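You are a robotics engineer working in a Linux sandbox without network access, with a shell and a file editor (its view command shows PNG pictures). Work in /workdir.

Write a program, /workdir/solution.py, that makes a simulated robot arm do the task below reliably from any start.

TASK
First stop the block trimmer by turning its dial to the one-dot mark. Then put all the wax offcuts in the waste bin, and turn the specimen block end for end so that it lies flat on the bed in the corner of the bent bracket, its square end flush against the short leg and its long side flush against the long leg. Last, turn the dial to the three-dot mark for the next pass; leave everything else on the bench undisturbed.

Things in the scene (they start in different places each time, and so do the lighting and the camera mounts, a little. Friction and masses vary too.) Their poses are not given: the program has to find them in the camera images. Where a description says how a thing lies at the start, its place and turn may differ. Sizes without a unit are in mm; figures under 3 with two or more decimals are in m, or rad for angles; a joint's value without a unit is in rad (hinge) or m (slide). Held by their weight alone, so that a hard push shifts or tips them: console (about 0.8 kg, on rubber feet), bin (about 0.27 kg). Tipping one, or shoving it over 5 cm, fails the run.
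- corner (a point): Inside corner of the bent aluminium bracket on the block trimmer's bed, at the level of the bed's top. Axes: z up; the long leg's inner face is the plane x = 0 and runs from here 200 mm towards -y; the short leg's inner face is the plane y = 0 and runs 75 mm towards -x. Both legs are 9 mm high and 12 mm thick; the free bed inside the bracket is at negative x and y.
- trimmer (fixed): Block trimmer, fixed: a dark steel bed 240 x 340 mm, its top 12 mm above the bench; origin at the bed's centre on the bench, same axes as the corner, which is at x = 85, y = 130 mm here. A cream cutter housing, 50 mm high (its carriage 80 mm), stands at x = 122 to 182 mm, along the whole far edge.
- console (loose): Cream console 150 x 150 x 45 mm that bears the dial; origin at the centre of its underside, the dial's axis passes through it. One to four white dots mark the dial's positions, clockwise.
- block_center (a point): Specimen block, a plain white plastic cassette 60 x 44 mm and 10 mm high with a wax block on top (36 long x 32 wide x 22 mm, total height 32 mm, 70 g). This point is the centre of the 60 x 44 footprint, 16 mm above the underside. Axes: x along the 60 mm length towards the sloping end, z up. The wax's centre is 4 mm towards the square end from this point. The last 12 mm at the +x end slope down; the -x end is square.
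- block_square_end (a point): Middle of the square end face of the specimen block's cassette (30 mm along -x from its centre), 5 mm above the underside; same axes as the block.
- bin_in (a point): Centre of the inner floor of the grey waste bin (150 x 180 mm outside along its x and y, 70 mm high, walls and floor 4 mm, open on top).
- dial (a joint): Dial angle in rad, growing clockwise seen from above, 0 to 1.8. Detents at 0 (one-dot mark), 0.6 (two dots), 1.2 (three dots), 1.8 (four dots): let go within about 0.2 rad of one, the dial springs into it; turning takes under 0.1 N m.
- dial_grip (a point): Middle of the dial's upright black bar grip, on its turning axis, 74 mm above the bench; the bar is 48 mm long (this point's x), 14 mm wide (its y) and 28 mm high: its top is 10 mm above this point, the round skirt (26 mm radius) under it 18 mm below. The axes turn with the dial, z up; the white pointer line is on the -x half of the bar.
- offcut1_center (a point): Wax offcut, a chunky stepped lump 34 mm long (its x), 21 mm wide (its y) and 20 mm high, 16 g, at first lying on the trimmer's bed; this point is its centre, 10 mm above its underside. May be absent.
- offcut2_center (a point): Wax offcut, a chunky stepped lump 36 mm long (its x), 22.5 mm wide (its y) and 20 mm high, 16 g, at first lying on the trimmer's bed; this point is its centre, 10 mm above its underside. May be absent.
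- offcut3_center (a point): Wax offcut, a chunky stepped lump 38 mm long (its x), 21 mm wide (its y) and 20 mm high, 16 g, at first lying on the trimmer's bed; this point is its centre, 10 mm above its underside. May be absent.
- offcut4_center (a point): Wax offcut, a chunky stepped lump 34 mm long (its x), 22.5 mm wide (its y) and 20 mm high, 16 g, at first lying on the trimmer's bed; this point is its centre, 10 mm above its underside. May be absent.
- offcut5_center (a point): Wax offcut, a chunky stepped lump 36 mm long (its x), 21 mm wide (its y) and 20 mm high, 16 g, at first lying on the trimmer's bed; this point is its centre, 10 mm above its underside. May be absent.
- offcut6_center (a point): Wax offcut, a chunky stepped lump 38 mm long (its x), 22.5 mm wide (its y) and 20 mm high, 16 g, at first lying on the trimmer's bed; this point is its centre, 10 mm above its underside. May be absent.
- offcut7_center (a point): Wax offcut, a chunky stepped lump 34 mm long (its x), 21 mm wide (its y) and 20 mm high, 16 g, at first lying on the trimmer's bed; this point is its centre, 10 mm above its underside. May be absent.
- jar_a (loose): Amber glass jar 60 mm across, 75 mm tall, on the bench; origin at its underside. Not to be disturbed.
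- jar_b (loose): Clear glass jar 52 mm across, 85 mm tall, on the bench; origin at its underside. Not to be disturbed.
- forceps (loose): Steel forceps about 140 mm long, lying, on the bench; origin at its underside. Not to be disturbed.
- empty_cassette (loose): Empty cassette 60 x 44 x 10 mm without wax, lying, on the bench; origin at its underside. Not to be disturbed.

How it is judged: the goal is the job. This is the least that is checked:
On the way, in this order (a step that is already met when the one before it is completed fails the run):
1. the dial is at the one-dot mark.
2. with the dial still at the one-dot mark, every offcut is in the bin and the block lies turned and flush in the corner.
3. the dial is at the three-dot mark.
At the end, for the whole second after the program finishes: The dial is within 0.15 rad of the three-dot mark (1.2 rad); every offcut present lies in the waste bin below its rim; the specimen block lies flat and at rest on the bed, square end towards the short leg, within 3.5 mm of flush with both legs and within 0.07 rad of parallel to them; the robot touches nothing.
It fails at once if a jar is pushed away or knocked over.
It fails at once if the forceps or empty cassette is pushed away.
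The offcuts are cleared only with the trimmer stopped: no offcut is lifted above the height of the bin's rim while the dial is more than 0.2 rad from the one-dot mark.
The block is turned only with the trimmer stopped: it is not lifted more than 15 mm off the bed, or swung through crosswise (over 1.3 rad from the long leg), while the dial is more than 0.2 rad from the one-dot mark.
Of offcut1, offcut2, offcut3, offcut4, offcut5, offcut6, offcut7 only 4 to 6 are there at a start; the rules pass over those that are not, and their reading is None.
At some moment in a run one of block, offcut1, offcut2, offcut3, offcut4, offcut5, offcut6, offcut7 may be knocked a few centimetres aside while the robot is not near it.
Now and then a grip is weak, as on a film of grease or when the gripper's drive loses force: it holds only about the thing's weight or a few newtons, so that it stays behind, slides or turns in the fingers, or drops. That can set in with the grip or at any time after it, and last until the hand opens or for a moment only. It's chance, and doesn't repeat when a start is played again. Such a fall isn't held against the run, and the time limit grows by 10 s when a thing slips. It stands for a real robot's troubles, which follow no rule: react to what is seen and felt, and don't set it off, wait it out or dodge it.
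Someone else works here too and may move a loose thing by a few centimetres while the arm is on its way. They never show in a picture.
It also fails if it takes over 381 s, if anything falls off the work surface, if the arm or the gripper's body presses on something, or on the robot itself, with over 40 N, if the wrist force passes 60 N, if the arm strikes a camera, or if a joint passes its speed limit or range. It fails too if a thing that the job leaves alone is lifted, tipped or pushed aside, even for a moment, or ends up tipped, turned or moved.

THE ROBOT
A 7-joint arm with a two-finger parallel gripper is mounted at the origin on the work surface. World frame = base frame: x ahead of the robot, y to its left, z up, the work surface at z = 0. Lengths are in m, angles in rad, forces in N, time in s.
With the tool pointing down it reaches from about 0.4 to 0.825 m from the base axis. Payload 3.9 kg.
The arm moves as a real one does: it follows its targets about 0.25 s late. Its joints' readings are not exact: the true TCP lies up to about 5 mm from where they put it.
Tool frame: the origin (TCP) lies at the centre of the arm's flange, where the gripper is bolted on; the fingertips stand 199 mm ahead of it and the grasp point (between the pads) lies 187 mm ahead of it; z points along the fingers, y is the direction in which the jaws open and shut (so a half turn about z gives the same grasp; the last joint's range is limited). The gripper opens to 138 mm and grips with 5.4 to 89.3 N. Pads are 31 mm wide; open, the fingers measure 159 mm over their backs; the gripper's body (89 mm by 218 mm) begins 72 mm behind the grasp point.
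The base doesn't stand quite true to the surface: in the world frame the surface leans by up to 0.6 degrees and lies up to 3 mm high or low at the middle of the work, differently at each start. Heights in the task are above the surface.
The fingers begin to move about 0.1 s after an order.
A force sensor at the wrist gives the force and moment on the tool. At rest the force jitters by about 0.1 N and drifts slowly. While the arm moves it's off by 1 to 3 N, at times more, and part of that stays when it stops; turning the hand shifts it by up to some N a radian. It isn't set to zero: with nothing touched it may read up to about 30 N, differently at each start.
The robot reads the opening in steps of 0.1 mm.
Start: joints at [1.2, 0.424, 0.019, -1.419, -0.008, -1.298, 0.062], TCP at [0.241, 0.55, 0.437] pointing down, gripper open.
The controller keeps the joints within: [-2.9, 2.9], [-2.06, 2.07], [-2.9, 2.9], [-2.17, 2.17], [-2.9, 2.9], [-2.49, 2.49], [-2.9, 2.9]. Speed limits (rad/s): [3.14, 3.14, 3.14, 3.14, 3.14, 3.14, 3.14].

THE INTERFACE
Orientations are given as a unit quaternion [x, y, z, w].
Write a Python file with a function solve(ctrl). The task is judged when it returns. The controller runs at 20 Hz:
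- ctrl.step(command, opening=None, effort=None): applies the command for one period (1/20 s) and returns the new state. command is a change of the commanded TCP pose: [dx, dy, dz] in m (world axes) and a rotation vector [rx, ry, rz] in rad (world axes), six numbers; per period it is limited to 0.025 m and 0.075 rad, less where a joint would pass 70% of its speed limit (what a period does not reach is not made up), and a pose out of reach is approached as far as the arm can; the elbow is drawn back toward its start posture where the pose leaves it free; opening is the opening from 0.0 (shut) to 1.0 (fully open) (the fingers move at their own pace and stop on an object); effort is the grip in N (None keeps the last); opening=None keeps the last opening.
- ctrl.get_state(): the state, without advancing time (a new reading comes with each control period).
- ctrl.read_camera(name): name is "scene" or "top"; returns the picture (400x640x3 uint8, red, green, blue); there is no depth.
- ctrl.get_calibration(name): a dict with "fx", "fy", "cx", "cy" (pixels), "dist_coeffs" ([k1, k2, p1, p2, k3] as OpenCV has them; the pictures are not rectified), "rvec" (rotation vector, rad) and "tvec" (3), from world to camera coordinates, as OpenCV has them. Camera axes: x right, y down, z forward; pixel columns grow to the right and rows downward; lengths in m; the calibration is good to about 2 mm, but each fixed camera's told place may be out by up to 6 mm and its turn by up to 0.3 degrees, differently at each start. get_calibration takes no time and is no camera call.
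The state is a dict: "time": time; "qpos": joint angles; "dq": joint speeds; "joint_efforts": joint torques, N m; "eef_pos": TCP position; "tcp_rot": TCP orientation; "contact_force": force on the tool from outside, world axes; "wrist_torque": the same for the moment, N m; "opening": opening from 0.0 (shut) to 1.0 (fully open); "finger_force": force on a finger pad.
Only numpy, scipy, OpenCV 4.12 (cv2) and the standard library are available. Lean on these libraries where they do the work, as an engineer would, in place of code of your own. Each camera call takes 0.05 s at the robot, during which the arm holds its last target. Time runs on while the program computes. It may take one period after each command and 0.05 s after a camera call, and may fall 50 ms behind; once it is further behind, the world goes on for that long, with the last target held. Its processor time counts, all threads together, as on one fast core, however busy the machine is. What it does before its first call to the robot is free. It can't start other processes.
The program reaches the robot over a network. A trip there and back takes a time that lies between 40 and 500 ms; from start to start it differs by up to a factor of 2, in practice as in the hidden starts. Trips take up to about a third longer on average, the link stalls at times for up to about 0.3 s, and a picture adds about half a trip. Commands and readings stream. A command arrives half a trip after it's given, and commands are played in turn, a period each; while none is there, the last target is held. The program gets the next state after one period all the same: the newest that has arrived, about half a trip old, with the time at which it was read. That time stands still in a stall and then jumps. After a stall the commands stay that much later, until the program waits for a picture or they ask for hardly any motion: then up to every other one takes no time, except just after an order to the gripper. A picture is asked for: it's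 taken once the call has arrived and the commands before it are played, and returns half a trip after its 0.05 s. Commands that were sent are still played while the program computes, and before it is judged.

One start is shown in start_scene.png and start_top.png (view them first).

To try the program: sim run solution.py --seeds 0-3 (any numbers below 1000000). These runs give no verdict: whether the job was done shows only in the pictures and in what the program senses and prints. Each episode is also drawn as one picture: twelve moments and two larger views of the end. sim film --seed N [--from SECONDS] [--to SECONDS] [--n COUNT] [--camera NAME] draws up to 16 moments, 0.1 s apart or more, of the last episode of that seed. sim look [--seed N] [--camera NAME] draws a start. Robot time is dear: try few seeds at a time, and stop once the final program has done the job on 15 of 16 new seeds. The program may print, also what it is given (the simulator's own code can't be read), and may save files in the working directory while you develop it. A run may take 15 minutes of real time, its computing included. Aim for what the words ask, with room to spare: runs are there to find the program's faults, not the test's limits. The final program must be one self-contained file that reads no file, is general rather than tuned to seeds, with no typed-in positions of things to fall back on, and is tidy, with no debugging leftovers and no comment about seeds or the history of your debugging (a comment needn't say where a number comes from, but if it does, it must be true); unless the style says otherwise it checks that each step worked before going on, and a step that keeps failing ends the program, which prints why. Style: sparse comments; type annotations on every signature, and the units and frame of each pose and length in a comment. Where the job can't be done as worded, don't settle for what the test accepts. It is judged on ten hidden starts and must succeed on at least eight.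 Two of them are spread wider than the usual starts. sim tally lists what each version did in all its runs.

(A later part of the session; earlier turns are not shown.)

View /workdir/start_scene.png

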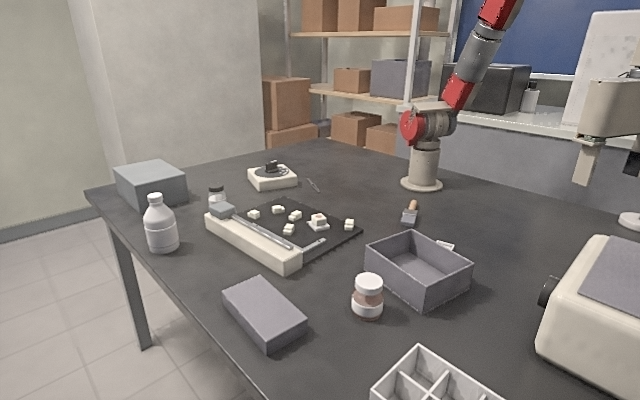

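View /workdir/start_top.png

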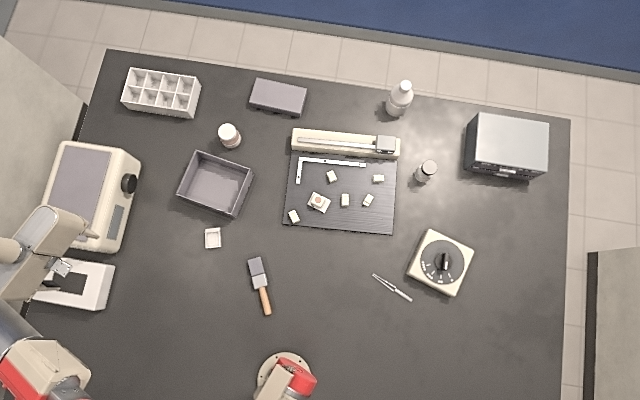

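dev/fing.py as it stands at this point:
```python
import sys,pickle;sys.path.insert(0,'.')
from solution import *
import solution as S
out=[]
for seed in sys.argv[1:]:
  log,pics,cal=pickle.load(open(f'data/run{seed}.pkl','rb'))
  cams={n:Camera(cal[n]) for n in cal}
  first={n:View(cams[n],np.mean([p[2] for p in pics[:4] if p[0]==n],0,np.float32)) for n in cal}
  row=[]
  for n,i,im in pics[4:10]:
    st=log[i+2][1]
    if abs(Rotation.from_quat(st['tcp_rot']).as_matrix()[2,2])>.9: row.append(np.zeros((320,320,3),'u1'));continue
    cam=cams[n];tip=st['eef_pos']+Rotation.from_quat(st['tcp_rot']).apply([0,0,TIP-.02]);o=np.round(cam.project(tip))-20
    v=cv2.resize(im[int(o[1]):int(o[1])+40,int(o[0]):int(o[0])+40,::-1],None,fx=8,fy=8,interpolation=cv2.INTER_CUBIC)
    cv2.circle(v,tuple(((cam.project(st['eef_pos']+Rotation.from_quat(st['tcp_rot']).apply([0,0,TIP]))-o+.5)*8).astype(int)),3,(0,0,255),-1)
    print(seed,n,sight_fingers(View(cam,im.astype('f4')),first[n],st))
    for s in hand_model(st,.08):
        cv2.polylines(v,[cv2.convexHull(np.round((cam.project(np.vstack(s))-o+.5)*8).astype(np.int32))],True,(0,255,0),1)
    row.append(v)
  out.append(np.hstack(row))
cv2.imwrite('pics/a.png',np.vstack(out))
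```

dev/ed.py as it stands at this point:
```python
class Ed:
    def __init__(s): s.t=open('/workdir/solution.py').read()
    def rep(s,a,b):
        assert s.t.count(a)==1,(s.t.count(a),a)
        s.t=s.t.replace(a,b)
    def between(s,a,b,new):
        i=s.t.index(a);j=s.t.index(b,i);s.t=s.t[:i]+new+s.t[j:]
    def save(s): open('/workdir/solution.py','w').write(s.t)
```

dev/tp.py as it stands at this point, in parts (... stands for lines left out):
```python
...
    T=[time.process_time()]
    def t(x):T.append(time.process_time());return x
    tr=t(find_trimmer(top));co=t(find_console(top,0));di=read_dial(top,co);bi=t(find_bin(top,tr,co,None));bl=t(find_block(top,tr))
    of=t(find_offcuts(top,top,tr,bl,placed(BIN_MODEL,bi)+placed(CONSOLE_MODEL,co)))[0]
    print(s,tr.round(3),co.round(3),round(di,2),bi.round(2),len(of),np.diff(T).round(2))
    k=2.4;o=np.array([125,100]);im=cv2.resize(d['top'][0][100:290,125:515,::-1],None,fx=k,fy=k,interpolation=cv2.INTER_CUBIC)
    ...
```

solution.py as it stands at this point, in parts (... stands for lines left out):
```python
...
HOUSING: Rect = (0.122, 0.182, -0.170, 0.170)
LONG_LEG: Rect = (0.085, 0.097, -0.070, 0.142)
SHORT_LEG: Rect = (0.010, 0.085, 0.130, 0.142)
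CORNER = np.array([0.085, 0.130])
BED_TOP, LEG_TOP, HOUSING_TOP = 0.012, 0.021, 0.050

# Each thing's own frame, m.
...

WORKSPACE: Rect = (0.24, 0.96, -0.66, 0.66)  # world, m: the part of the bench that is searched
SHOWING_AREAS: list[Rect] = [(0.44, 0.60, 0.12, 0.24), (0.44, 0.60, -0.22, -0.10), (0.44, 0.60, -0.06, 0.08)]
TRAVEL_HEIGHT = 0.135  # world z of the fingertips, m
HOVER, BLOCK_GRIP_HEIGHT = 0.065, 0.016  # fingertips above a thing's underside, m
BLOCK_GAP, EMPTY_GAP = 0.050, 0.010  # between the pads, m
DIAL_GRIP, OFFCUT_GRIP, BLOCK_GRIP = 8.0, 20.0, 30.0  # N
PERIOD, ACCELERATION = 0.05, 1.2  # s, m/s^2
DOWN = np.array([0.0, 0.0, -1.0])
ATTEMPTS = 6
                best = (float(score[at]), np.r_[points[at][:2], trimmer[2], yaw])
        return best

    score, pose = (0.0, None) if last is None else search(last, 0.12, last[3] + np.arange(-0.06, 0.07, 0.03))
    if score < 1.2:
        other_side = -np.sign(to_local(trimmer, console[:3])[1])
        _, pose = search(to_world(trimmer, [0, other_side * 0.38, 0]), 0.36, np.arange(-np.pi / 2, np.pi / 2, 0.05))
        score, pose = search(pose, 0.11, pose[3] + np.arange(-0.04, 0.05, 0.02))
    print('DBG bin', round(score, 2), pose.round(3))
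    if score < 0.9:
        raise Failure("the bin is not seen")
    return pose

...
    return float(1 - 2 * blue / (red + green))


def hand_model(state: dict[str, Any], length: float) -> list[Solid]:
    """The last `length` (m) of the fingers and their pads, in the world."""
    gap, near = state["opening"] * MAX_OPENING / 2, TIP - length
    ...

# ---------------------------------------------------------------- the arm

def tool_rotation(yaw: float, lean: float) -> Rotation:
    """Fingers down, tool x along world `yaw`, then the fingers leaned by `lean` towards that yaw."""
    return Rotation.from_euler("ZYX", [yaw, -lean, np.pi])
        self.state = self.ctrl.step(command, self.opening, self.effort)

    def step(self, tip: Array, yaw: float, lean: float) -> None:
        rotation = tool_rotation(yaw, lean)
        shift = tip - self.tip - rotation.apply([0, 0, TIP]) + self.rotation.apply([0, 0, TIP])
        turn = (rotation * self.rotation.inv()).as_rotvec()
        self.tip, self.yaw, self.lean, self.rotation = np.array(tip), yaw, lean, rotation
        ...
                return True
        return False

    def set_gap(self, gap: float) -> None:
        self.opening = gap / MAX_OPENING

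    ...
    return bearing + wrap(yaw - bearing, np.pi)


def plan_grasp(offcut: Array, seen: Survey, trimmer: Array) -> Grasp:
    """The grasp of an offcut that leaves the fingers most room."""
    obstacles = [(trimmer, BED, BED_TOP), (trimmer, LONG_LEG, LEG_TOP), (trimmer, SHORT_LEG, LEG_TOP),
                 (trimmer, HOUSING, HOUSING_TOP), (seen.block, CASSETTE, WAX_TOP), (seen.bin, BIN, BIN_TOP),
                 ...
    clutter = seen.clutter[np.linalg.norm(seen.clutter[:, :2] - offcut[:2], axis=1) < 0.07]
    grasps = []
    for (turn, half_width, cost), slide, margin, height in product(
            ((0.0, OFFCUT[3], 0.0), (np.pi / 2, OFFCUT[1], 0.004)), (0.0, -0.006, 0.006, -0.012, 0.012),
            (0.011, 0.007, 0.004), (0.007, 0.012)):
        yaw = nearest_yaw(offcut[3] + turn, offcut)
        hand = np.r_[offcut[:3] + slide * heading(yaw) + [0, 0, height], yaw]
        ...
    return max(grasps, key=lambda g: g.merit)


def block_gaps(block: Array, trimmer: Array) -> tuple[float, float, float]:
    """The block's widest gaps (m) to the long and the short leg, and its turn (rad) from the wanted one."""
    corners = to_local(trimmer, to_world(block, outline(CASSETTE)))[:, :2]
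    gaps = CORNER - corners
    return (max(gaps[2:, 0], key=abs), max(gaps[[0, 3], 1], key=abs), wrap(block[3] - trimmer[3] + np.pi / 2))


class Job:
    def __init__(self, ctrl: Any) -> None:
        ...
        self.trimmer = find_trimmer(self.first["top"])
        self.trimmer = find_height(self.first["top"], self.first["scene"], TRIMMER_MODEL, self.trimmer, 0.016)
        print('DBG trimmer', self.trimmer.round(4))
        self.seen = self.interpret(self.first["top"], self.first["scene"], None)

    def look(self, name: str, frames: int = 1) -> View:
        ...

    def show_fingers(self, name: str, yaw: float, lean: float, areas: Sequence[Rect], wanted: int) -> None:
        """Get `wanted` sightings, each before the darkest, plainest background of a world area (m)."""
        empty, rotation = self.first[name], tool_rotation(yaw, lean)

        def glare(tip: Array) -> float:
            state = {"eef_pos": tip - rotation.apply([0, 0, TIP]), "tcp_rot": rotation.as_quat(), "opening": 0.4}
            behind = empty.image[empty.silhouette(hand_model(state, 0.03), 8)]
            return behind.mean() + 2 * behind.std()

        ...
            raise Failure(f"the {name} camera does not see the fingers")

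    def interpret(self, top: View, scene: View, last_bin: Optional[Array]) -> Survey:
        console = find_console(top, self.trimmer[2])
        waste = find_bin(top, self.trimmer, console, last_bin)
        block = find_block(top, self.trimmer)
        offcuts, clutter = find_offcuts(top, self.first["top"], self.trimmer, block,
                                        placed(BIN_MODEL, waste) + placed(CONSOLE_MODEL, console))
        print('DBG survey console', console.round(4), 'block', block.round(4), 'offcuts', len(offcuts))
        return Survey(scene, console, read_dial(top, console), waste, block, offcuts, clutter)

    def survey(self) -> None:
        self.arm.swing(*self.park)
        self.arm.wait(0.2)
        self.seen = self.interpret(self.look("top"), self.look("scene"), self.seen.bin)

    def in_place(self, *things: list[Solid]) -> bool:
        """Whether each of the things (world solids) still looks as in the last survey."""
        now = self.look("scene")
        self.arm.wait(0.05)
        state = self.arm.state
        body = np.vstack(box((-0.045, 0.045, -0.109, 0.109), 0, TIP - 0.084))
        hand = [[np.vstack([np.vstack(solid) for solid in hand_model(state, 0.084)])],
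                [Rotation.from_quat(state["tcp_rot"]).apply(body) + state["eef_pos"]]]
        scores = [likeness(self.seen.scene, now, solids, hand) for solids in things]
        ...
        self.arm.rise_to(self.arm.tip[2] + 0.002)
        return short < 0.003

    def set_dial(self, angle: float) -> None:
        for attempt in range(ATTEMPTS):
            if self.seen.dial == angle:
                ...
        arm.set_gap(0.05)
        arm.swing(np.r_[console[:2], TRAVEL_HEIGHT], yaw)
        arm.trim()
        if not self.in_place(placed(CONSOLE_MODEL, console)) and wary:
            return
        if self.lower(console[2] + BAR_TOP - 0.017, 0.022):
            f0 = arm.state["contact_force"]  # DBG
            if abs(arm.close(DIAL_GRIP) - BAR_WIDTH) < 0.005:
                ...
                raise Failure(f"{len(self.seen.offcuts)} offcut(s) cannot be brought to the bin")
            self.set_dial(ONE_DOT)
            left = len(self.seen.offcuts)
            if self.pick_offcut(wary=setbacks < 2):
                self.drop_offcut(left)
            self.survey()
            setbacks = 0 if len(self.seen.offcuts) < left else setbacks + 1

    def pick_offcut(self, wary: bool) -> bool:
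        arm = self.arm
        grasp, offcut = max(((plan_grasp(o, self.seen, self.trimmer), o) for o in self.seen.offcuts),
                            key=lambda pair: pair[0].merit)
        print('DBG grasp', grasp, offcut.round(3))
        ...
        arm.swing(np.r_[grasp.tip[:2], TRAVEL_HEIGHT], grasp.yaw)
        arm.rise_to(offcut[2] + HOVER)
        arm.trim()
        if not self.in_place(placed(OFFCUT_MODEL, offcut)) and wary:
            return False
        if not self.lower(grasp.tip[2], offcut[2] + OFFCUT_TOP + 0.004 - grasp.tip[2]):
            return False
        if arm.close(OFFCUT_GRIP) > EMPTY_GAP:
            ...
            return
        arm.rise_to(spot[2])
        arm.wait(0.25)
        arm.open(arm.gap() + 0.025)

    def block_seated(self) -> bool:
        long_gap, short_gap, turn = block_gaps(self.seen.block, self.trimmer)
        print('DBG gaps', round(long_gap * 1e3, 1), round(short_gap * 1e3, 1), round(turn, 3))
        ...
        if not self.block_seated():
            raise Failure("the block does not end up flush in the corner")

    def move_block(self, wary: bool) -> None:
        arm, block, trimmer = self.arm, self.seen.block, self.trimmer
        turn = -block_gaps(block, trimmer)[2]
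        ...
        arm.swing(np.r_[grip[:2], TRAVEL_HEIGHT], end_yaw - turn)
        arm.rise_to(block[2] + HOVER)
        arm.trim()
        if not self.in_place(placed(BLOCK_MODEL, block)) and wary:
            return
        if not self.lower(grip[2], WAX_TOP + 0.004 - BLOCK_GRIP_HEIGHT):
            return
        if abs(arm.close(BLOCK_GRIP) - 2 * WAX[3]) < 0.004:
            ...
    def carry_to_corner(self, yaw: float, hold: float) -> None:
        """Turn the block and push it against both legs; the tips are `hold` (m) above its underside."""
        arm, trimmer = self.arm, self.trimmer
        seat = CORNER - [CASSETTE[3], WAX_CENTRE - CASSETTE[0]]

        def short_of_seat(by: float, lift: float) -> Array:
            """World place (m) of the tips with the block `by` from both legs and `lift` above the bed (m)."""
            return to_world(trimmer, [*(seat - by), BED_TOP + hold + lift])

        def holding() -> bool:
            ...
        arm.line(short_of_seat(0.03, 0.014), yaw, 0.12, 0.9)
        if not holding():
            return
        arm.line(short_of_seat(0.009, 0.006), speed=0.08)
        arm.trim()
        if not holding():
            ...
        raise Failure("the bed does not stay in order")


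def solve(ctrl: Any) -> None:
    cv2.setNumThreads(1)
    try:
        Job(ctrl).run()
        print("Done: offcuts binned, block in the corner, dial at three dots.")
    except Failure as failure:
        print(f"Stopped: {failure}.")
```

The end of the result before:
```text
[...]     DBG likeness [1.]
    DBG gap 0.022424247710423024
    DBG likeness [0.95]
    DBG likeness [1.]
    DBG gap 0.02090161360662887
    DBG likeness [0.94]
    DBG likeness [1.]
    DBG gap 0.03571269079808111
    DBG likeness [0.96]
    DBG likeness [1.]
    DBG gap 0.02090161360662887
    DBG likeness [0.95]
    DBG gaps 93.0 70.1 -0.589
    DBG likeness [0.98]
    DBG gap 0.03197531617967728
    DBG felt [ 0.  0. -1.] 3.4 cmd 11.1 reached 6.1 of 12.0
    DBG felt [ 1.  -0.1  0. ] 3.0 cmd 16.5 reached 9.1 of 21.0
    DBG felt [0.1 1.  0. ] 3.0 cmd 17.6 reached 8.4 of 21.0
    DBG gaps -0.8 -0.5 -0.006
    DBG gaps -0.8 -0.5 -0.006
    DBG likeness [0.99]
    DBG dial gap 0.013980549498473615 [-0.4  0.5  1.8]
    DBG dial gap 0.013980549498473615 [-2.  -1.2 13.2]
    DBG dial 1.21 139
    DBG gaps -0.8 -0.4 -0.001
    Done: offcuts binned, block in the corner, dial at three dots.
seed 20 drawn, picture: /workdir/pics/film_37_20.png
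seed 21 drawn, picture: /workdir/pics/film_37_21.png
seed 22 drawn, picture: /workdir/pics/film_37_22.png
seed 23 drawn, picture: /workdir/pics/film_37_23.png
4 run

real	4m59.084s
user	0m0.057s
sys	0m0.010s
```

```bash
cd /workdir; cat > dev/common.py <<'E'
import sys,pickle;sys.path.insert(0,'.')
from solution import *
import solution as S
cv2.setNumThreads(1)
def load(seed):
    log,pics,cal=pickle.load(open(f'data/run{seed}.pkl','rb'))
    cams={n:Camera(cal[n]) for n in cal}
    first={n:View(cams[n],np.mean([p[2] for p in pics[:4] if p[0]==n],0,np.float32)) for n in cal}
    return log,pics,cams,first
def crop(cam,im,p,w,k):
    o=np.round(cam.project(p))-w//2
    return cv2.resize(im[int(o[1]):int(o[1])+w,int(o[0]):int(o[0])+w,::-1].astype('u1'),None,fx=k,fy=k,interpolation=cv2.INTER_CUBIC),o
def draw(v,cam,solids,o,k,col=(0,255,0),hull=False):
    for s in solids:
        p=np.round((cam.project(np.vstack(s) if hull else s[0])-o+.5)*k).astype(np.int32)
        cv2.polylines(v,[cv2.convexHull(p)],True,col,1)
E
cat > dev/corner.py <<'E'
from common import *
A=[];B=[];C=[]
for seed in sys.argv[1:]:
    log,pics,cams,first=load(seed)
    tr=find_trimmer(first['top']);im=[p[2] for p in pics if p[0]=='top'][-1];top=View(cams['top'],im.astype('f4'))
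    bl=find_block(top,tr);print(seed,np.round(block_gaps(bl,tr),4))
    v,o=crop(top.camera,im,bl[:3]+[0,0,.01],40,9);A.append(v.copy());draw(v,top.camera,placed(BLOCK_MODEL,bl),o,9,(255,0,0));draw(v,top.camera,placed(TRIMMER_MODEL,tr),o,9);B.append(v)
    C.append(crop(cams['scene'],pics[-1][2],bl[:3],40,9)[0])
cv2.imwrite('pics/a.png',np.vstack([np.hstack(A),np.hstack(B),np.hstack(C)]))
E
cat > dev/fing.py <<'E'
from common import *
out=[]
for seed in sys.argv[1:]:
  log,pics,cams,first=load(seed);row=[]
  for n,i,im in pics[4:7]:
    st=log[i+2][1];cam=cams[n];v,o=crop(cam,im,st['eef_pos']+Rotation.from_quat(st['tcp_rot']).apply([0,0,TIP-.02]),40,8);row.append(v.copy())
    print(seed,n,sight_fingers(View(cam,im.astype('f4')),first[n],st),cam.place-cam.told_place)
    draw(v,cam,hand_model(st,.08),o,8,hull=True);row.append(v)
  out.append(np.hstack(row))
cv2.imwrite('pics/b.png',np.vstack(out))
E
python3 dev/corner.py 3 20 22 23; python3 dev/fing.py 20 21 22 23; grep -E "grasp|cand" data/log_20-23 | tail -14
```

View /workdir/pics/a.png

View /workdir/pics/b.png

```text
DBG block 13.1356735 [0.374, 0.488]
3 [ 0.0002  0.0004 -0.0027]
DBG block 14.608113 [0.242, 0.424]
20 [-0.0011 -0.0008  0.0007]
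DBG block 12.986426 [0.325, 0.442]
22 [-0.0019  0.0018 -0.0125]
DBG block 12.290186 [0.436, 0.624]
23 [-0.0008 -0.001  -0.0027]
DBG fingers [-1.25  0.  ] [-0.83 -0.5 ] 0.22 0.13
20 scene True [-0.00083077  0.00151249 -0.00094465]
DBG fingers [2.5 0. ] [ 2.45 -0.17] 0.19 0.19
20 top True [-0.00053561  0.00457232  0.00069177]
DBG fingers [0.   1.25] [-0.01  0.8 ] 0.4 0.26
20 top True [ 0.00066459  0.00460331 -0.00056483]
DBG fingers [ 0.   -1.25] [-0.13 -1.05] 0.3 0.22
21 scene True [ 0.00039045  0.00073999 -0.00194927]
DBG fingers [-1.25 -2.5 ] [-1.4  -2.29] 0.32 0.18
21 top True [-0.0043255  -0.00259036 -0.00092621]
DBG fingers [0.   1.25] [0.07 1.13] 0.51 0.23
21 top True [-0.00317579 -0.00253554 -0.00103772]
DBG fingers [1.25 0.  ] [1.76 0.05] 0.21 0.11
22 scene True [ 2.49347702e-03 -2.63654066e-03  5.15067156e-05]
DBG fingers [1.25 0.  ] [1.38 0.06] 0.31 0.22
22 top True [-0.00013138  0.00253142  0.00053145]
DBG fingers [0.   1.25] [0.11 1.68] 0.55 0.25
22 top True [ 0.00169984  0.00275379 -0.00018089]
DBG fingers [1.25 0.  ] [ 1.7  -0.15] 0.29 0.09
23 scene True [ 0.00259404 -0.00238478 -0.00038001]
DBG fingers [3.75 0.  ] [ 2.42 -0.49] 0.35 0.23
23 top True [-0.00111577  0.00451762  0.00054656]
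DBG fingers [-1.25  1.25] [-0.45  1.5 ] 0.54 0.43
23 top True [2.83684826e-06 4.14433219e-03 2.89351101e-03]
    DBG cand 1.04 0.98 121 -0.031 0.029
    DBG cand 0.84 0.97 117 -0.035 0.028
    DBG cand 0.91 0.97 110 -0.031 0.012
    DBG cand 0.79 0.95 96 -0.032 0.021
    DBG grasp Grasp(tip=array([ 0.41615624, -0.06390492,  0.02148711]), yaw=np.float64(-0.7961704843811298), gap=0.044, merit=0.007799999999999998) [ 0.416 -0.064  0.014  2.345]
    DBG cand 0.84 0.97 117 -0.035 0.028
    DBG cand 0.92 0.97 110 -0.031 0.01
    DBG cand 0.79 0.95 97 -0.032 0.02
    DBG grasp Grasp(tip=array([ 0.42330088, -0.13837405,  0.02148711]), yaw=np.float64(-0.13690645638180116), gap=0.044, merit=0.007799999999999998) [ 0.423 -0.138  0.014 -0.137]
    DBG cand 0.91 0.97 110 -0.031 0.011
    DBG cand 0.79 0.95 96 -0.033 0.02
    DBG grasp Grasp(tip=array([ 0.47781559, -0.08324044,  0.02148711]), yaw=np.float64(-1.6945018714056572), gap=0.057999999999999996, merit=0.0013999999999999976) [ 0.476 -0.095  0.014 -0.124]
    DBG cand 0.85 0.96 100 -0.035 0.029
    DBG grasp Grasp(tip=array([ 0.48997195, -0.12544157,  0.02148711]), yaw=np.float64(-0.5592377890031781), gap=0.044, merit=0.007799999999999998) [ 0.49  -0.125  0.014  2.582]
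```

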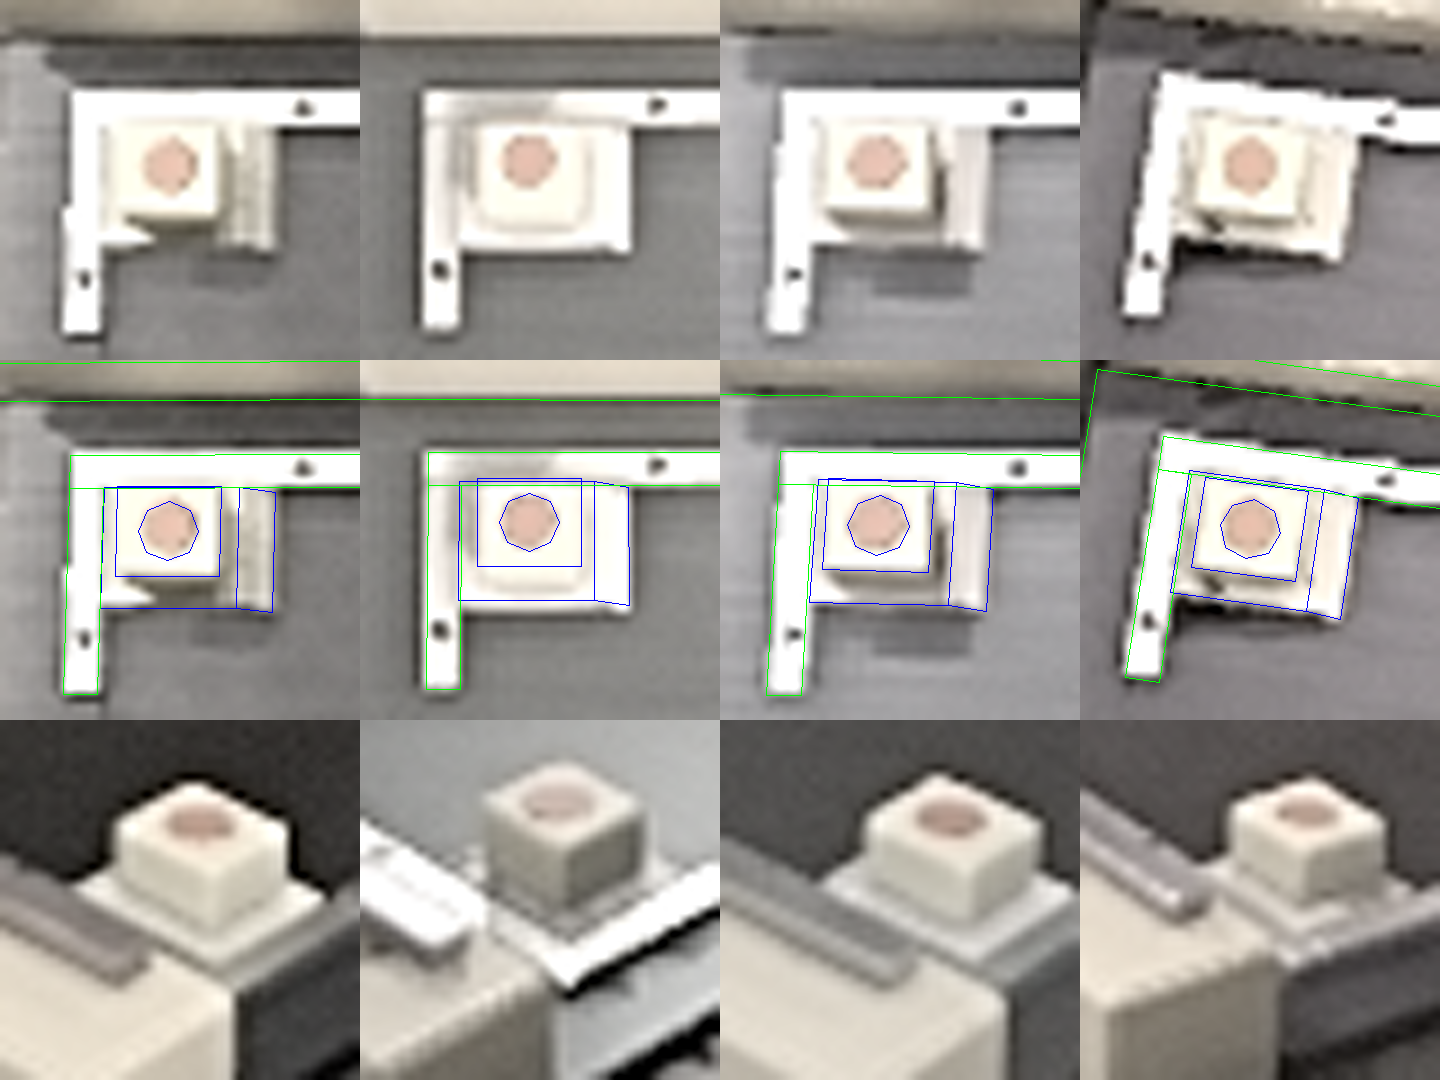

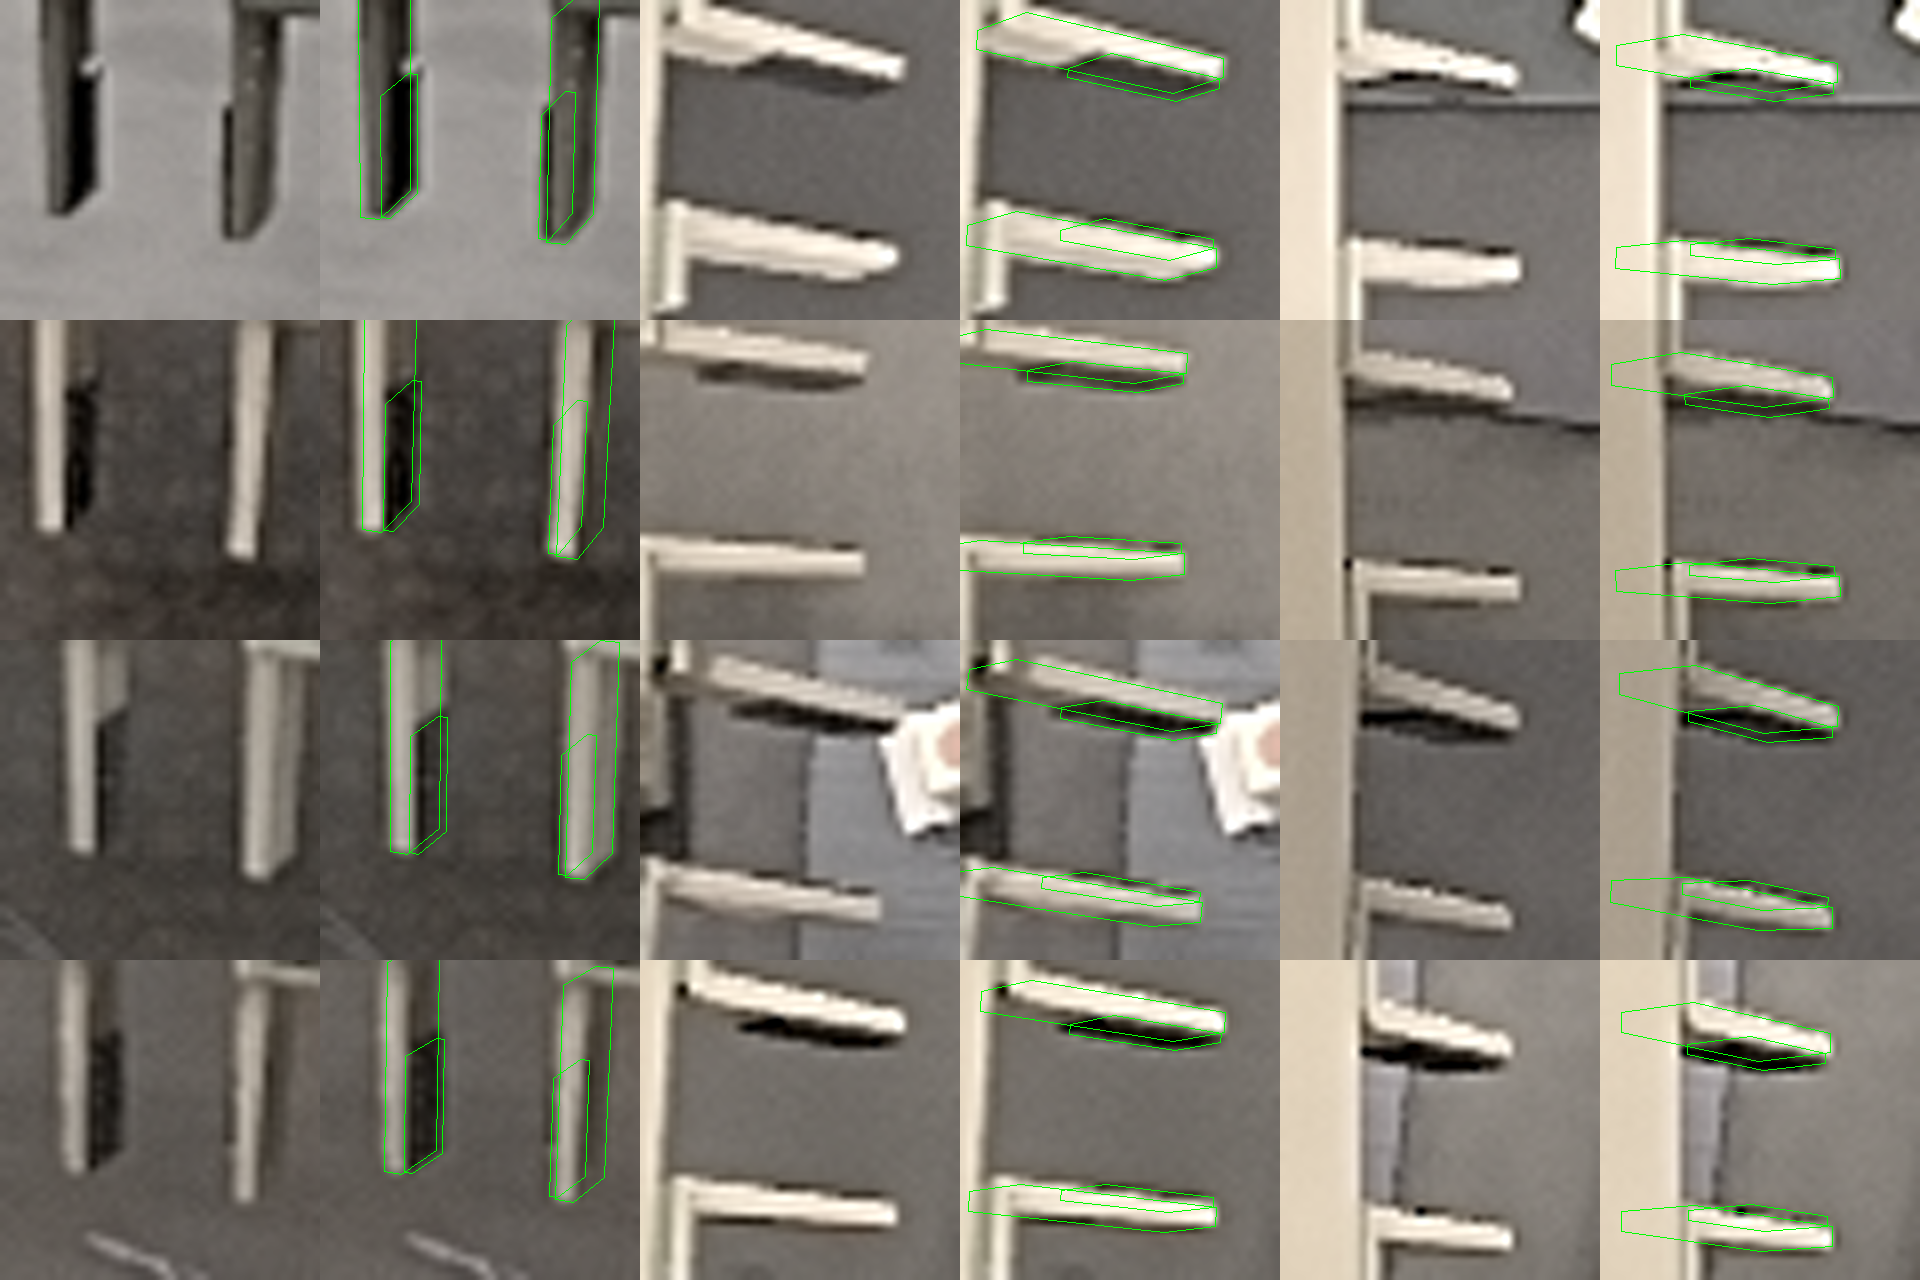

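```bash
cd /workdir; python3 - <<'E'
import sys;sys.path.insert(0,'dev')
from ed import Ed
e=Ed()
e.between("    fits = []\n","def hand_model",'''    starts = (about_spot(yaw), about_spot(yaw + np.pi))
    fits = []
    for start in starts:
        patch = Patch(top, [solid for s in starts for solid in placed(BLOCK_MODEL, s)], 3, hidden)
        pose = fit([patch], lambda p: placed(BLOCK_MODEL, p), start, [0.003, 0.003, 0, 0.05])
        fits.append((patch.cost(placed(BLOCK_MODEL, pose)), pose))
    print('DBG block',score[at],[round(f[0],3) for f in fits])
    pose = min(fits, key=lambda f: f[0])[1]
    for _ in range(2):  # shadows bias the outline, but not the specimen
        patch = Patch(top, placed([disc(WAX_CENTRE, WAX_TOP, 0.012, 12)], pose), 0)
        patch.ground = patch.ground[:1]
        pose = fit([patch], lambda p: placed(BLOCK_MODEL[-1:], p), pose, [0.002, 0.002, 0, 0], 1)
    return pose


def find_offcuts(top: View, first: View, trimmer: Array, others: Sequence[Solid],
                 expected: int) -> tuple[list[Array], Array]:
    """World poses of the offcuts outside the world solids `others`, and world points (m) of the clutter.

    Off the bed an offcut is a bright thing of the right size that is not in the `first` view. One that
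    touches clutter is believed only while fewer than `expected` are found.
    """
    pitch = 0.002
    points = grid(WORKSPACE, trimmer[2] + BED_TOP + OFFCUT_TOP / 2, pitch)
    on_trimmer = to_local(trimmer, points)
    off_bed = outside_by(BED, on_trimmer[..., 0], on_trimmer[..., 1]) > 0.01
    white = np.median(top.sample(to_world(trimmer, grid((0.164, 0.174, -0.08, 0.15), HOUSING_TOP, pitch))).mean(2))
    hidden = top.silhouette(placed(TRIMMER_MODEL[1:], trimmer) + list(others), 1)
    unknown = View(top.camera, hidden.astype(np.float32)).sample(points) > 0.3

    def bright_in(view: View) -> Array:
        grey = view.image.mean(2)
        ground = cv2.morphologyEx(cv2.GaussianBlur(grey, (0, 0), 1.2), cv2.MORPH_OPEN, np.ones((15, 15), np.uint8))
        return (View(top.camera, (grey - ground) / np.maximum(white - ground, 50)).sample(points) > 0.45) & ~unknown

    def opened(mask: Array) -> Array:
        return cv2.morphologyEx(mask.astype(np.uint8), cv2.MORPH_OPEN, np.ones((3, 3), np.uint8))

    bright, old = bright_in(top), bright_in(first) & off_bed
    vanished = opened(old & ~bright)
    grey = top.sample(points).mean(2)
    sure, doubtful = [], []
    count, labels, stats, _ = cv2.connectedComponentsWithStats(opened(bright))
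    for label in range(1, count):
        column, row, width, height, area = stats[label]
        if area * pitch ** 2 < 2e-4:
            continue
        window, around = (np.s_[max(row - n, 0):row + height + n, max(column - n, 0):column + width + n]
                          for n in (12, 30))
        blob, group = labels[window] == label, sure
        if off_bed[window][blob].mean() > 0.5:
            blob = opened(blob & ~old[window]) > 0
            if not 3e-4 < blob.sum() * pitch ** 2 < 15e-4 or vanished[around].sum() * pitch ** 2 > 2.5e-4:
                continue
            group = sure if blob.sum() > 0.85 * area else doubtful
        for x, y, yaw in split_blob(blob, unknown[window], grey[window] / white, points[window]):
            group.append(np.array([x, y, support(trimmer, np.array([x, y, 0])), yaw]))
    found = sure + doubtful[:max(expected - len(sure), 0)]

    offcuts, clutter = [], points[bright & off_bed]
    for pose in found:
        neighbours = [solid for other in found if other is not pose for solid in placed(OFFCUT_MODEL, other)]
        patch = Patch(top, placed(OFFCUT_MODEL, pose), 3, hidden | top.silhouette(neighbours, 1))
        better = fit([patch], lambda p: placed(OFFCUT_MODEL, p), pose, [0.003, 0.003, 0, 0.1], 2)
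        offcuts.append(better if np.linalg.norm(better[:2] - pose[:2]) < 0.008 else pose)
        clutter = clutter[outside_by(OFFCUT, *to_local(offcuts[-1], clutter).T[:2]) > 0.008]
    return offcuts, clutter


def split_blob(blob: Array, unknown: Array, whiteness: Array, points: Array) -> list[Array]:
    """World [x, y, yaw] of the offcuts that make up a bright blob; glare has no sharp outline and is left out."""
    def pattern(x: Array, y: Array) -> Array:
        edge = outside_by(OFFCUT, x, y)
        return ((edge < 0) - 0.15 * ((edge > 0.002) & (edge < 0.006))) / np.sum(edge < 0)

    evidence = np.where(blob, 1.0, np.where(unknown, 0.0, -1.0)).astype(np.float32)
    places = []
    while True:
        place, score = best_match(evidence, points, pattern, 0.028, np.arange(0, np.pi, np.pi / 12))
        if score < (0.45 if places else 0.25):
            return places
        local = to_local(np.insert(place, 2, 0.0), points)
        edge = outside_by(OFFCUT, local[..., 0], local[..., 1])
        evidence[(edge < 0.002) & blob] = -0.3
        around = whiteness[(edge > 0.004) & (edge < 0.012) & ~unknown & ~blob]
        inside = np.median(whiteness[(edge < 0) & blob])
        step = inside - np.median(around) if len(around) else 0.0
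        print('DBG cand', round(score, 2), round(inside, 2), round(step, 2))
        if step > (0.1 if inside > 0.95 else 0.22):
            places.append(place)


''')
e.between("    score, pose = (0.0, None)","    print('DBG bin'",'''    score, pose = (0.0, None) if last is None else search(last, 0.12, last[3] + np.arange(-0.06, 0.07, 0.03))
    console_side = np.sign(to_local(trimmer, console[:3])[1])
    for side in (-console_side, console_side):
        if score < 1.2:
            _, rough = search(to_world(trimmer, [0, side * 0.38, 0]), 0.36, np.arange(-np.pi / 2, np.pi / 2, 0.05))
            score, pose = max((score, pose), search(rough, 0.11, rough[3] + np.arange(-0.04, 0.05, 0.02)),
                              key=lambda found: found[0])
''')
e.between("def tool_rotation","class Arm",'''def tool_rotation(tip: Array, yaw: float, lean: float) -> Rotation:
    """Fingers down at `tip` (m, world), tool x along world `yaw`, leaned by `lean` towards that yaw.

    Close to the base the fingers also point inwards, which keeps the elbow within its range.
    """
    inwards = max(NEAREST_UPRIGHT - np.hypot(tip[0], tip[1]), 0) / 0.33
    return (Rotation.from_rotvec(inwards * heading(np.arctan2(tip[1], tip[0]) + np.pi / 2))
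            * Rotation.from_euler("ZYX", [yaw, -lean, np.pi]))


''')
e.rep("        rotation = tool_rotation(yaw, lean)\n        shift","        rotation = tool_rotation(tip, yaw, lean)\n        shift")
e.rep("        empty, rotation = self.first[name], tool_rotation(yaw, lean)\n","        empty = self.first[name]\n")
e.rep("        def glare(tip: Array) -> float:\n","        def glare(tip: Array) -> float:\n            rotation = tool_rotation(tip, yaw, lean)\n")
e.rep("TRAVEL_HEIGHT = 0.135  # world z of the fingertips, m\n","TRAVEL_HEIGHT = 0.135  # world z of the fingertips, m\nNEAREST_UPRIGHT = 0.415  # fingertips from the base axis, m\n")
e.rep("def plan_grasp(offcut: Array, seen: Survey, trimmer: Array) -> Grasp:","def plan_grasp(offcut: Array, seen: Survey, trimmer: Array, by_ends: bool) -> Grasp:")
e.rep('that leaves the fingers most room."""','that leaves the fingers most room, by its sides for choice or `by_ends`."""')
e.rep("(np.pi / 2, OFFCUT[1], 0.004)),","(np.pi / 2, OFFCUT[1], -0.004 if by_ends else 0.004)),")
e.rep("(0.007, 0.012)):","(0.007, 0.012, 0.015)):")
e.between("        console = find_console(top, self.trimmer[2])","    def in_place",'''        console = find_console(top, self.trimmer[2])
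        waste = find_bin(top, self.trimmer, console, last_bin)
        block = find_block(top, self.trimmer)
        others = placed(BIN_MODEL, waste) + placed(CONSOLE_MODEL, console) + placed(BLOCK_MODEL, block)
        offcuts, clutter = find_offcuts(top, self.first["top"], self.trimmer, others, self.unbinned)
        self.unbinned = max(self.unbinned, len(offcuts))
        print('DBG survey console', console.round(4), 'block', block.round(4), 'offcuts', len(offcuts), self.unbinned)
        return Survey(scene, console, read_dial(top, console), waste, block, offcuts, clutter)

    def survey(self) -> None:
        self.arm.swing(*self.park)
        self.arm.wait(0.2)
        try:
            self.seen = self.interpret(self.look("top"), self.look("scene"), self.seen.bin)
        except Failure:
            self.arm.trim()
            self.arm.settle()
            self.seen = self.interpret(self.look("top", 3), self.look("scene"), None)

''')
e.rep("        self.seen = self.interpret(self.first","        self.unbinned = 0  # offcuts seen and not yet let go over the bin\n        self.seen = self.interpret(self.first")
e.between("    def lower","    def set_dial",'''    def straddle(self, top: float, z: float) -> bool:
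        """Feel the open fingers down past a thing's `top` to `z` (m, world); whether they got deep enough to grip."""
        arm = self.arm
        arm.rise_to(top + 0.005, 0.15)
        arm.wait(0.2 + arm.delay)
        if not arm.feel(DOWN, arm.tip[2] - z, 6.0):
            return True
        arm.rise_to(arm.tip[2] + 0.002)
        return arm.tip[2] < top - 0.005

''')
e.rep("self.lower(console[2] + BAR_TOP - 0.017, 0.022)","self.straddle(console[2] + BAR_TOP, console[2] + BAR_TOP - 0.017)")
e.rep("self.lower(grasp.tip[2], offcut[2] + OFFCUT_TOP + 0.004 - grasp.tip[2])","self.straddle(offcut[2] + OFFCUT_TOP, grasp.tip[2])")
e.rep("self.lower(grip[2], WAX_TOP + 0.004 - BLOCK_GRIP_HEIGHT)","self.straddle(block[2] + WAX_TOP, grip[2])")
e.rep("if self.pick_offcut(wary=setbacks < 2):","if self.pick_offcut(wary=setbacks < 3, by_ends=setbacks in (3, 5)):")
e.rep("def pick_offcut(self, wary: bool) -> bool:","def pick_offcut(self, wary: bool, by_ends: bool) -> bool:")
e.rep("plan_grasp(o, self.seen, self.trimmer)","plan_grasp(o, self.seen, self.trimmer, by_ends)")
e.rep("        if not self.in_place(placed(OFFCUT_MODEL, offcut)) and wary:\n","""        near = [placed(OFFCUT_MODEL, o) for o in self.seen.offcuts if np.linalg.norm(o[:2] - offcut[:2]) < 0.08]
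        if wary and not self.in_place(placed(BLOCK_MODEL, self.seen.block), *near):
""")
e.rep("if not self.in_place(placed(CONSOLE_MODEL, console)) and wary:","if wary and not self.in_place(placed(CONSOLE_MODEL, console)):")
e.rep("if not self.in_place(placed(BLOCK_MODEL, block)) and wary:","if wary and not self.in_place(placed(BLOCK_MODEL, block)):")
e.rep("        arm.open(arm.gap() + 0.025)\n","        arm.open(arm.gap() + 0.025)\n        self.unbinned -= 1\n")
e.between("    def block_seated","    def move_block",'''    def block_seated(self, tolerance: float = FLUSH_AT_WORST) -> bool:
        """Whether the block was last seen in the corner, within `tolerance` (m) of both legs."""
        long_gap, short_gap, turn = block_gaps(self.seen.block, self.trimmer)
        print('DBG gaps', round(long_gap * 1e3, 1), round(short_gap * 1e3, 1), round(turn, 3))
        return max(abs(long_gap), abs(short_gap)) < tolerance and abs(turn) < 0.04

    def seat_block(self) -> None:
        for attempt in range(ATTEMPTS):
            if self.block_seated(FLUSH if attempt < 2 else FLUSH_AT_WORST):
                return
            self.set_dial(ONE_DOT)
            self.move_block(wary=attempt < 3)
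            self.survey()
        if not self.block_seated():
            raise Failure("the block does not end up flush in the corner")

''')
e.between("def block_gaps","class Job",'''def block_gaps(block: Array, trimmer: Array) -> tuple[float, float, float]:
    """The block's gaps (m) to the long and the short leg, and its turn (rad) from the wanted heading."""
    long_gap, short_gap = WAX_SEAT - to_local(trimmer, to_world(block, [WAX_CENTRE, 0, 0]))[:2]
    return long_gap, short_gap, wrap(block[3] - trimmer[3] + np.pi / 2)


''')
e.rep("CORNER = np.array([0.085, 0.130])\n","WAX_SEAT = np.array([0.085 - 0.022, 0.130 - 0.026])  # the wax's centre when the block is in the corner\n")
e.rep("        seat = CORNER - [CASSETTE[3], WAX_CENTRE - CASSETTE[0]]\n","")
e.rep("*(seat - by)","*(WAX_SEAT - by)")
e.rep("DIAL_GRIP, OFFCUT_GRIP, BLOCK_GRIP = 8.0, 20.0, 30.0  # N\n","FLUSH, FLUSH_AT_WORST = 0.0018, 0.0026  # measured gap between block and bracket, m\nDIAL_GRIP, OFFCUT_GRIP, BLOCK_GRIP = 8.0, 20.0, 25.0  # N\n")
e.between("        arm.line(short_of_seat(0.009, 0.006)","    def run",'''        arm.line(short_of_seat(0.009, 0.014), speed=0.08)
        arm.trim()
        if not holding():
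            return
        arm.feel(DOWN, 0.022, 3.0)
        arm.lift_off(0.003)
        for direction in (heading(trimmer[3]), heading(trimmer[3] + np.pi / 2)):
            arm.settle()
            arm.feel(direction, 0.021, 3.0)
        arm.rise_to(arm.tip[2] - 0.003)
        arm.settle()

''')
e.rep("    def set_gap",'''    def lift_off(self, height: float) -> None:
        """Rise `height` (m) from a contact, and wait for joint friction to let the hand follow."""
        touching = self.measured_tip()[2]
        self.rise_to(self.tip[2] + height)
        for _ in range(20):
            self.wait(0.15)
            if self.measured_tip()[2] > touching + height / 3:
                return

    def set_gap''')
e.between("def solve","    except Failure as",'''def solve(ctrl: Any) -> None:
    cv2.setNumThreads(1)
    try:
        job = Job(ctrl)
        job.run()
        print("Done: no offcut seen outside the bin, block in the corner, dial at three dots.")
        if job.unbinned > 0:
            print(f"{job.unbinned} offcut(s) left the fingers early and were not seen again outside the bin.")
''')
e.save()
E
sed -i 's/find_offcuts(top,top,tr,bl,placed(BIN_MODEL,bi)+placed(CONSOLE_MODEL,co))/find_offcuts(top,top,tr,placed(BLOCK_MODEL,bl)+placed(BIN_MODEL,bi)+placed(CONSOLE_MODEL,co),0)/; s/print(s,tr.round(3).*/print("N",s,len(of))/' dev/tp.py
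export OMP_NUM_THREADS=1 OPENBLAS_NUM_THREADS=1; python3 dev/tp.py solution 0 30 > data/tp; grep ^N data/tp | paste -s; grep cand data/tp | sort -k5 -n | head -4; python3 dev/corner.py 3 20 22 23 | grep -v DBG
cat > dev/lk.py <<'E'
from common import *
for seed in (3,20,21,23):
    log,pics,cams,first=load(seed)
    for n,i,im in pics[4:7]:
        if seed!=3: sight_fingers(View(cams[n],im.astype('f4')),first[n],log[i+2][1])
    tr=find_trimmer(first['top']);co=find_console(first['top'],0);bi=find_bin(first['top'],tr,co,None);bl=find_block(first['top'],tr)
    of=find_offcuts(first['top'],first['top'],tr,placed(BLOCK_MODEL,bl),0)[0]
    P=[p for p in pics[7:] if p[0]=='scene'];later=View(cams['scene'],P[{3:3,21:3}.get(seed,1)][2].astype('f4'))
    print('L',seed,'bin',round(likeness(first['scene'],later,placed(BIN_MODEL,bi),[]),2),[round(likeness(first['scene'],later,placed(OFFCUT_MODEL,o),[]),2) for o in of])
    # fake: console mask on the wrong side for the bin search
    fake=co.copy();fake[:2]=bi[:2]
    try: find_bin(first['top'],tr,fake,None)
    except Failure as f: print(f)
E
python3 dev/lk.py | grep -E "^L|bin"
```

```text
N 0 6	N 1 6	N 2 6	N 3 5	N 4 4	N 5 6	N 6 6	N 7 5	N 8 5	N 9 4	N 10 4	N 11 6	N 12 4	N 13 4	N 14 5	N 15 6	N 16 4	N 17 4	N 18 5	N 19 6	N 20 6	N 21 5	N 22 6	N 23 4	N 24 6	N 25 4	N 26 6	N 27 4	N 28 4	N 29 4
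DBG cand 0.62 0.86 0.14
DBG cand 0.71 1.03 0.38
DBG cand 0.88 1.02 0.39
DBG cand 0.9 1.0 0.39
3 [-0.0015  0.0015 -0.0027]
20 [-0.0014 -0.001   0.0007]
22 [-0.0021  0.0013 -0.0125]
23 [-0.0016 -0.0011 -0.0027]
DBG bin 1.57 [0.487 0.387 0.    0.009]
L 3 bin 0.09 [1.0, 1.0, 1.0, 0.46, 1.0]
DBG bin 1.01 [ 0.52  -0.325  0.     1.169]
DBG bin 1.43 [ 0.487 -0.323  0.    -0.121]
L 20 bin 0.3 [0.94, 1.0, 1.0, 1.0, 1.0, 1.0]
DBG bin 1.07 [ 0.579  0.396  0.    -1.051]
DBG bin 1.41 [ 0.508 -0.425  0.     0.059]
L 21 bin 0.89 [0.49, 0.95, 0.99, 0.64, 0.94]
DBG bin 1.1 [0.517 0.34  0.    1.509]
DBG bin 1.51 [ 0.599  0.338  0.    -0.071]
L 23 bin 0.21 [1.0, 0.77, 0.52, 0.15]
DBG bin 1.09 [ 0.4   -0.367  0.     1.329]
```

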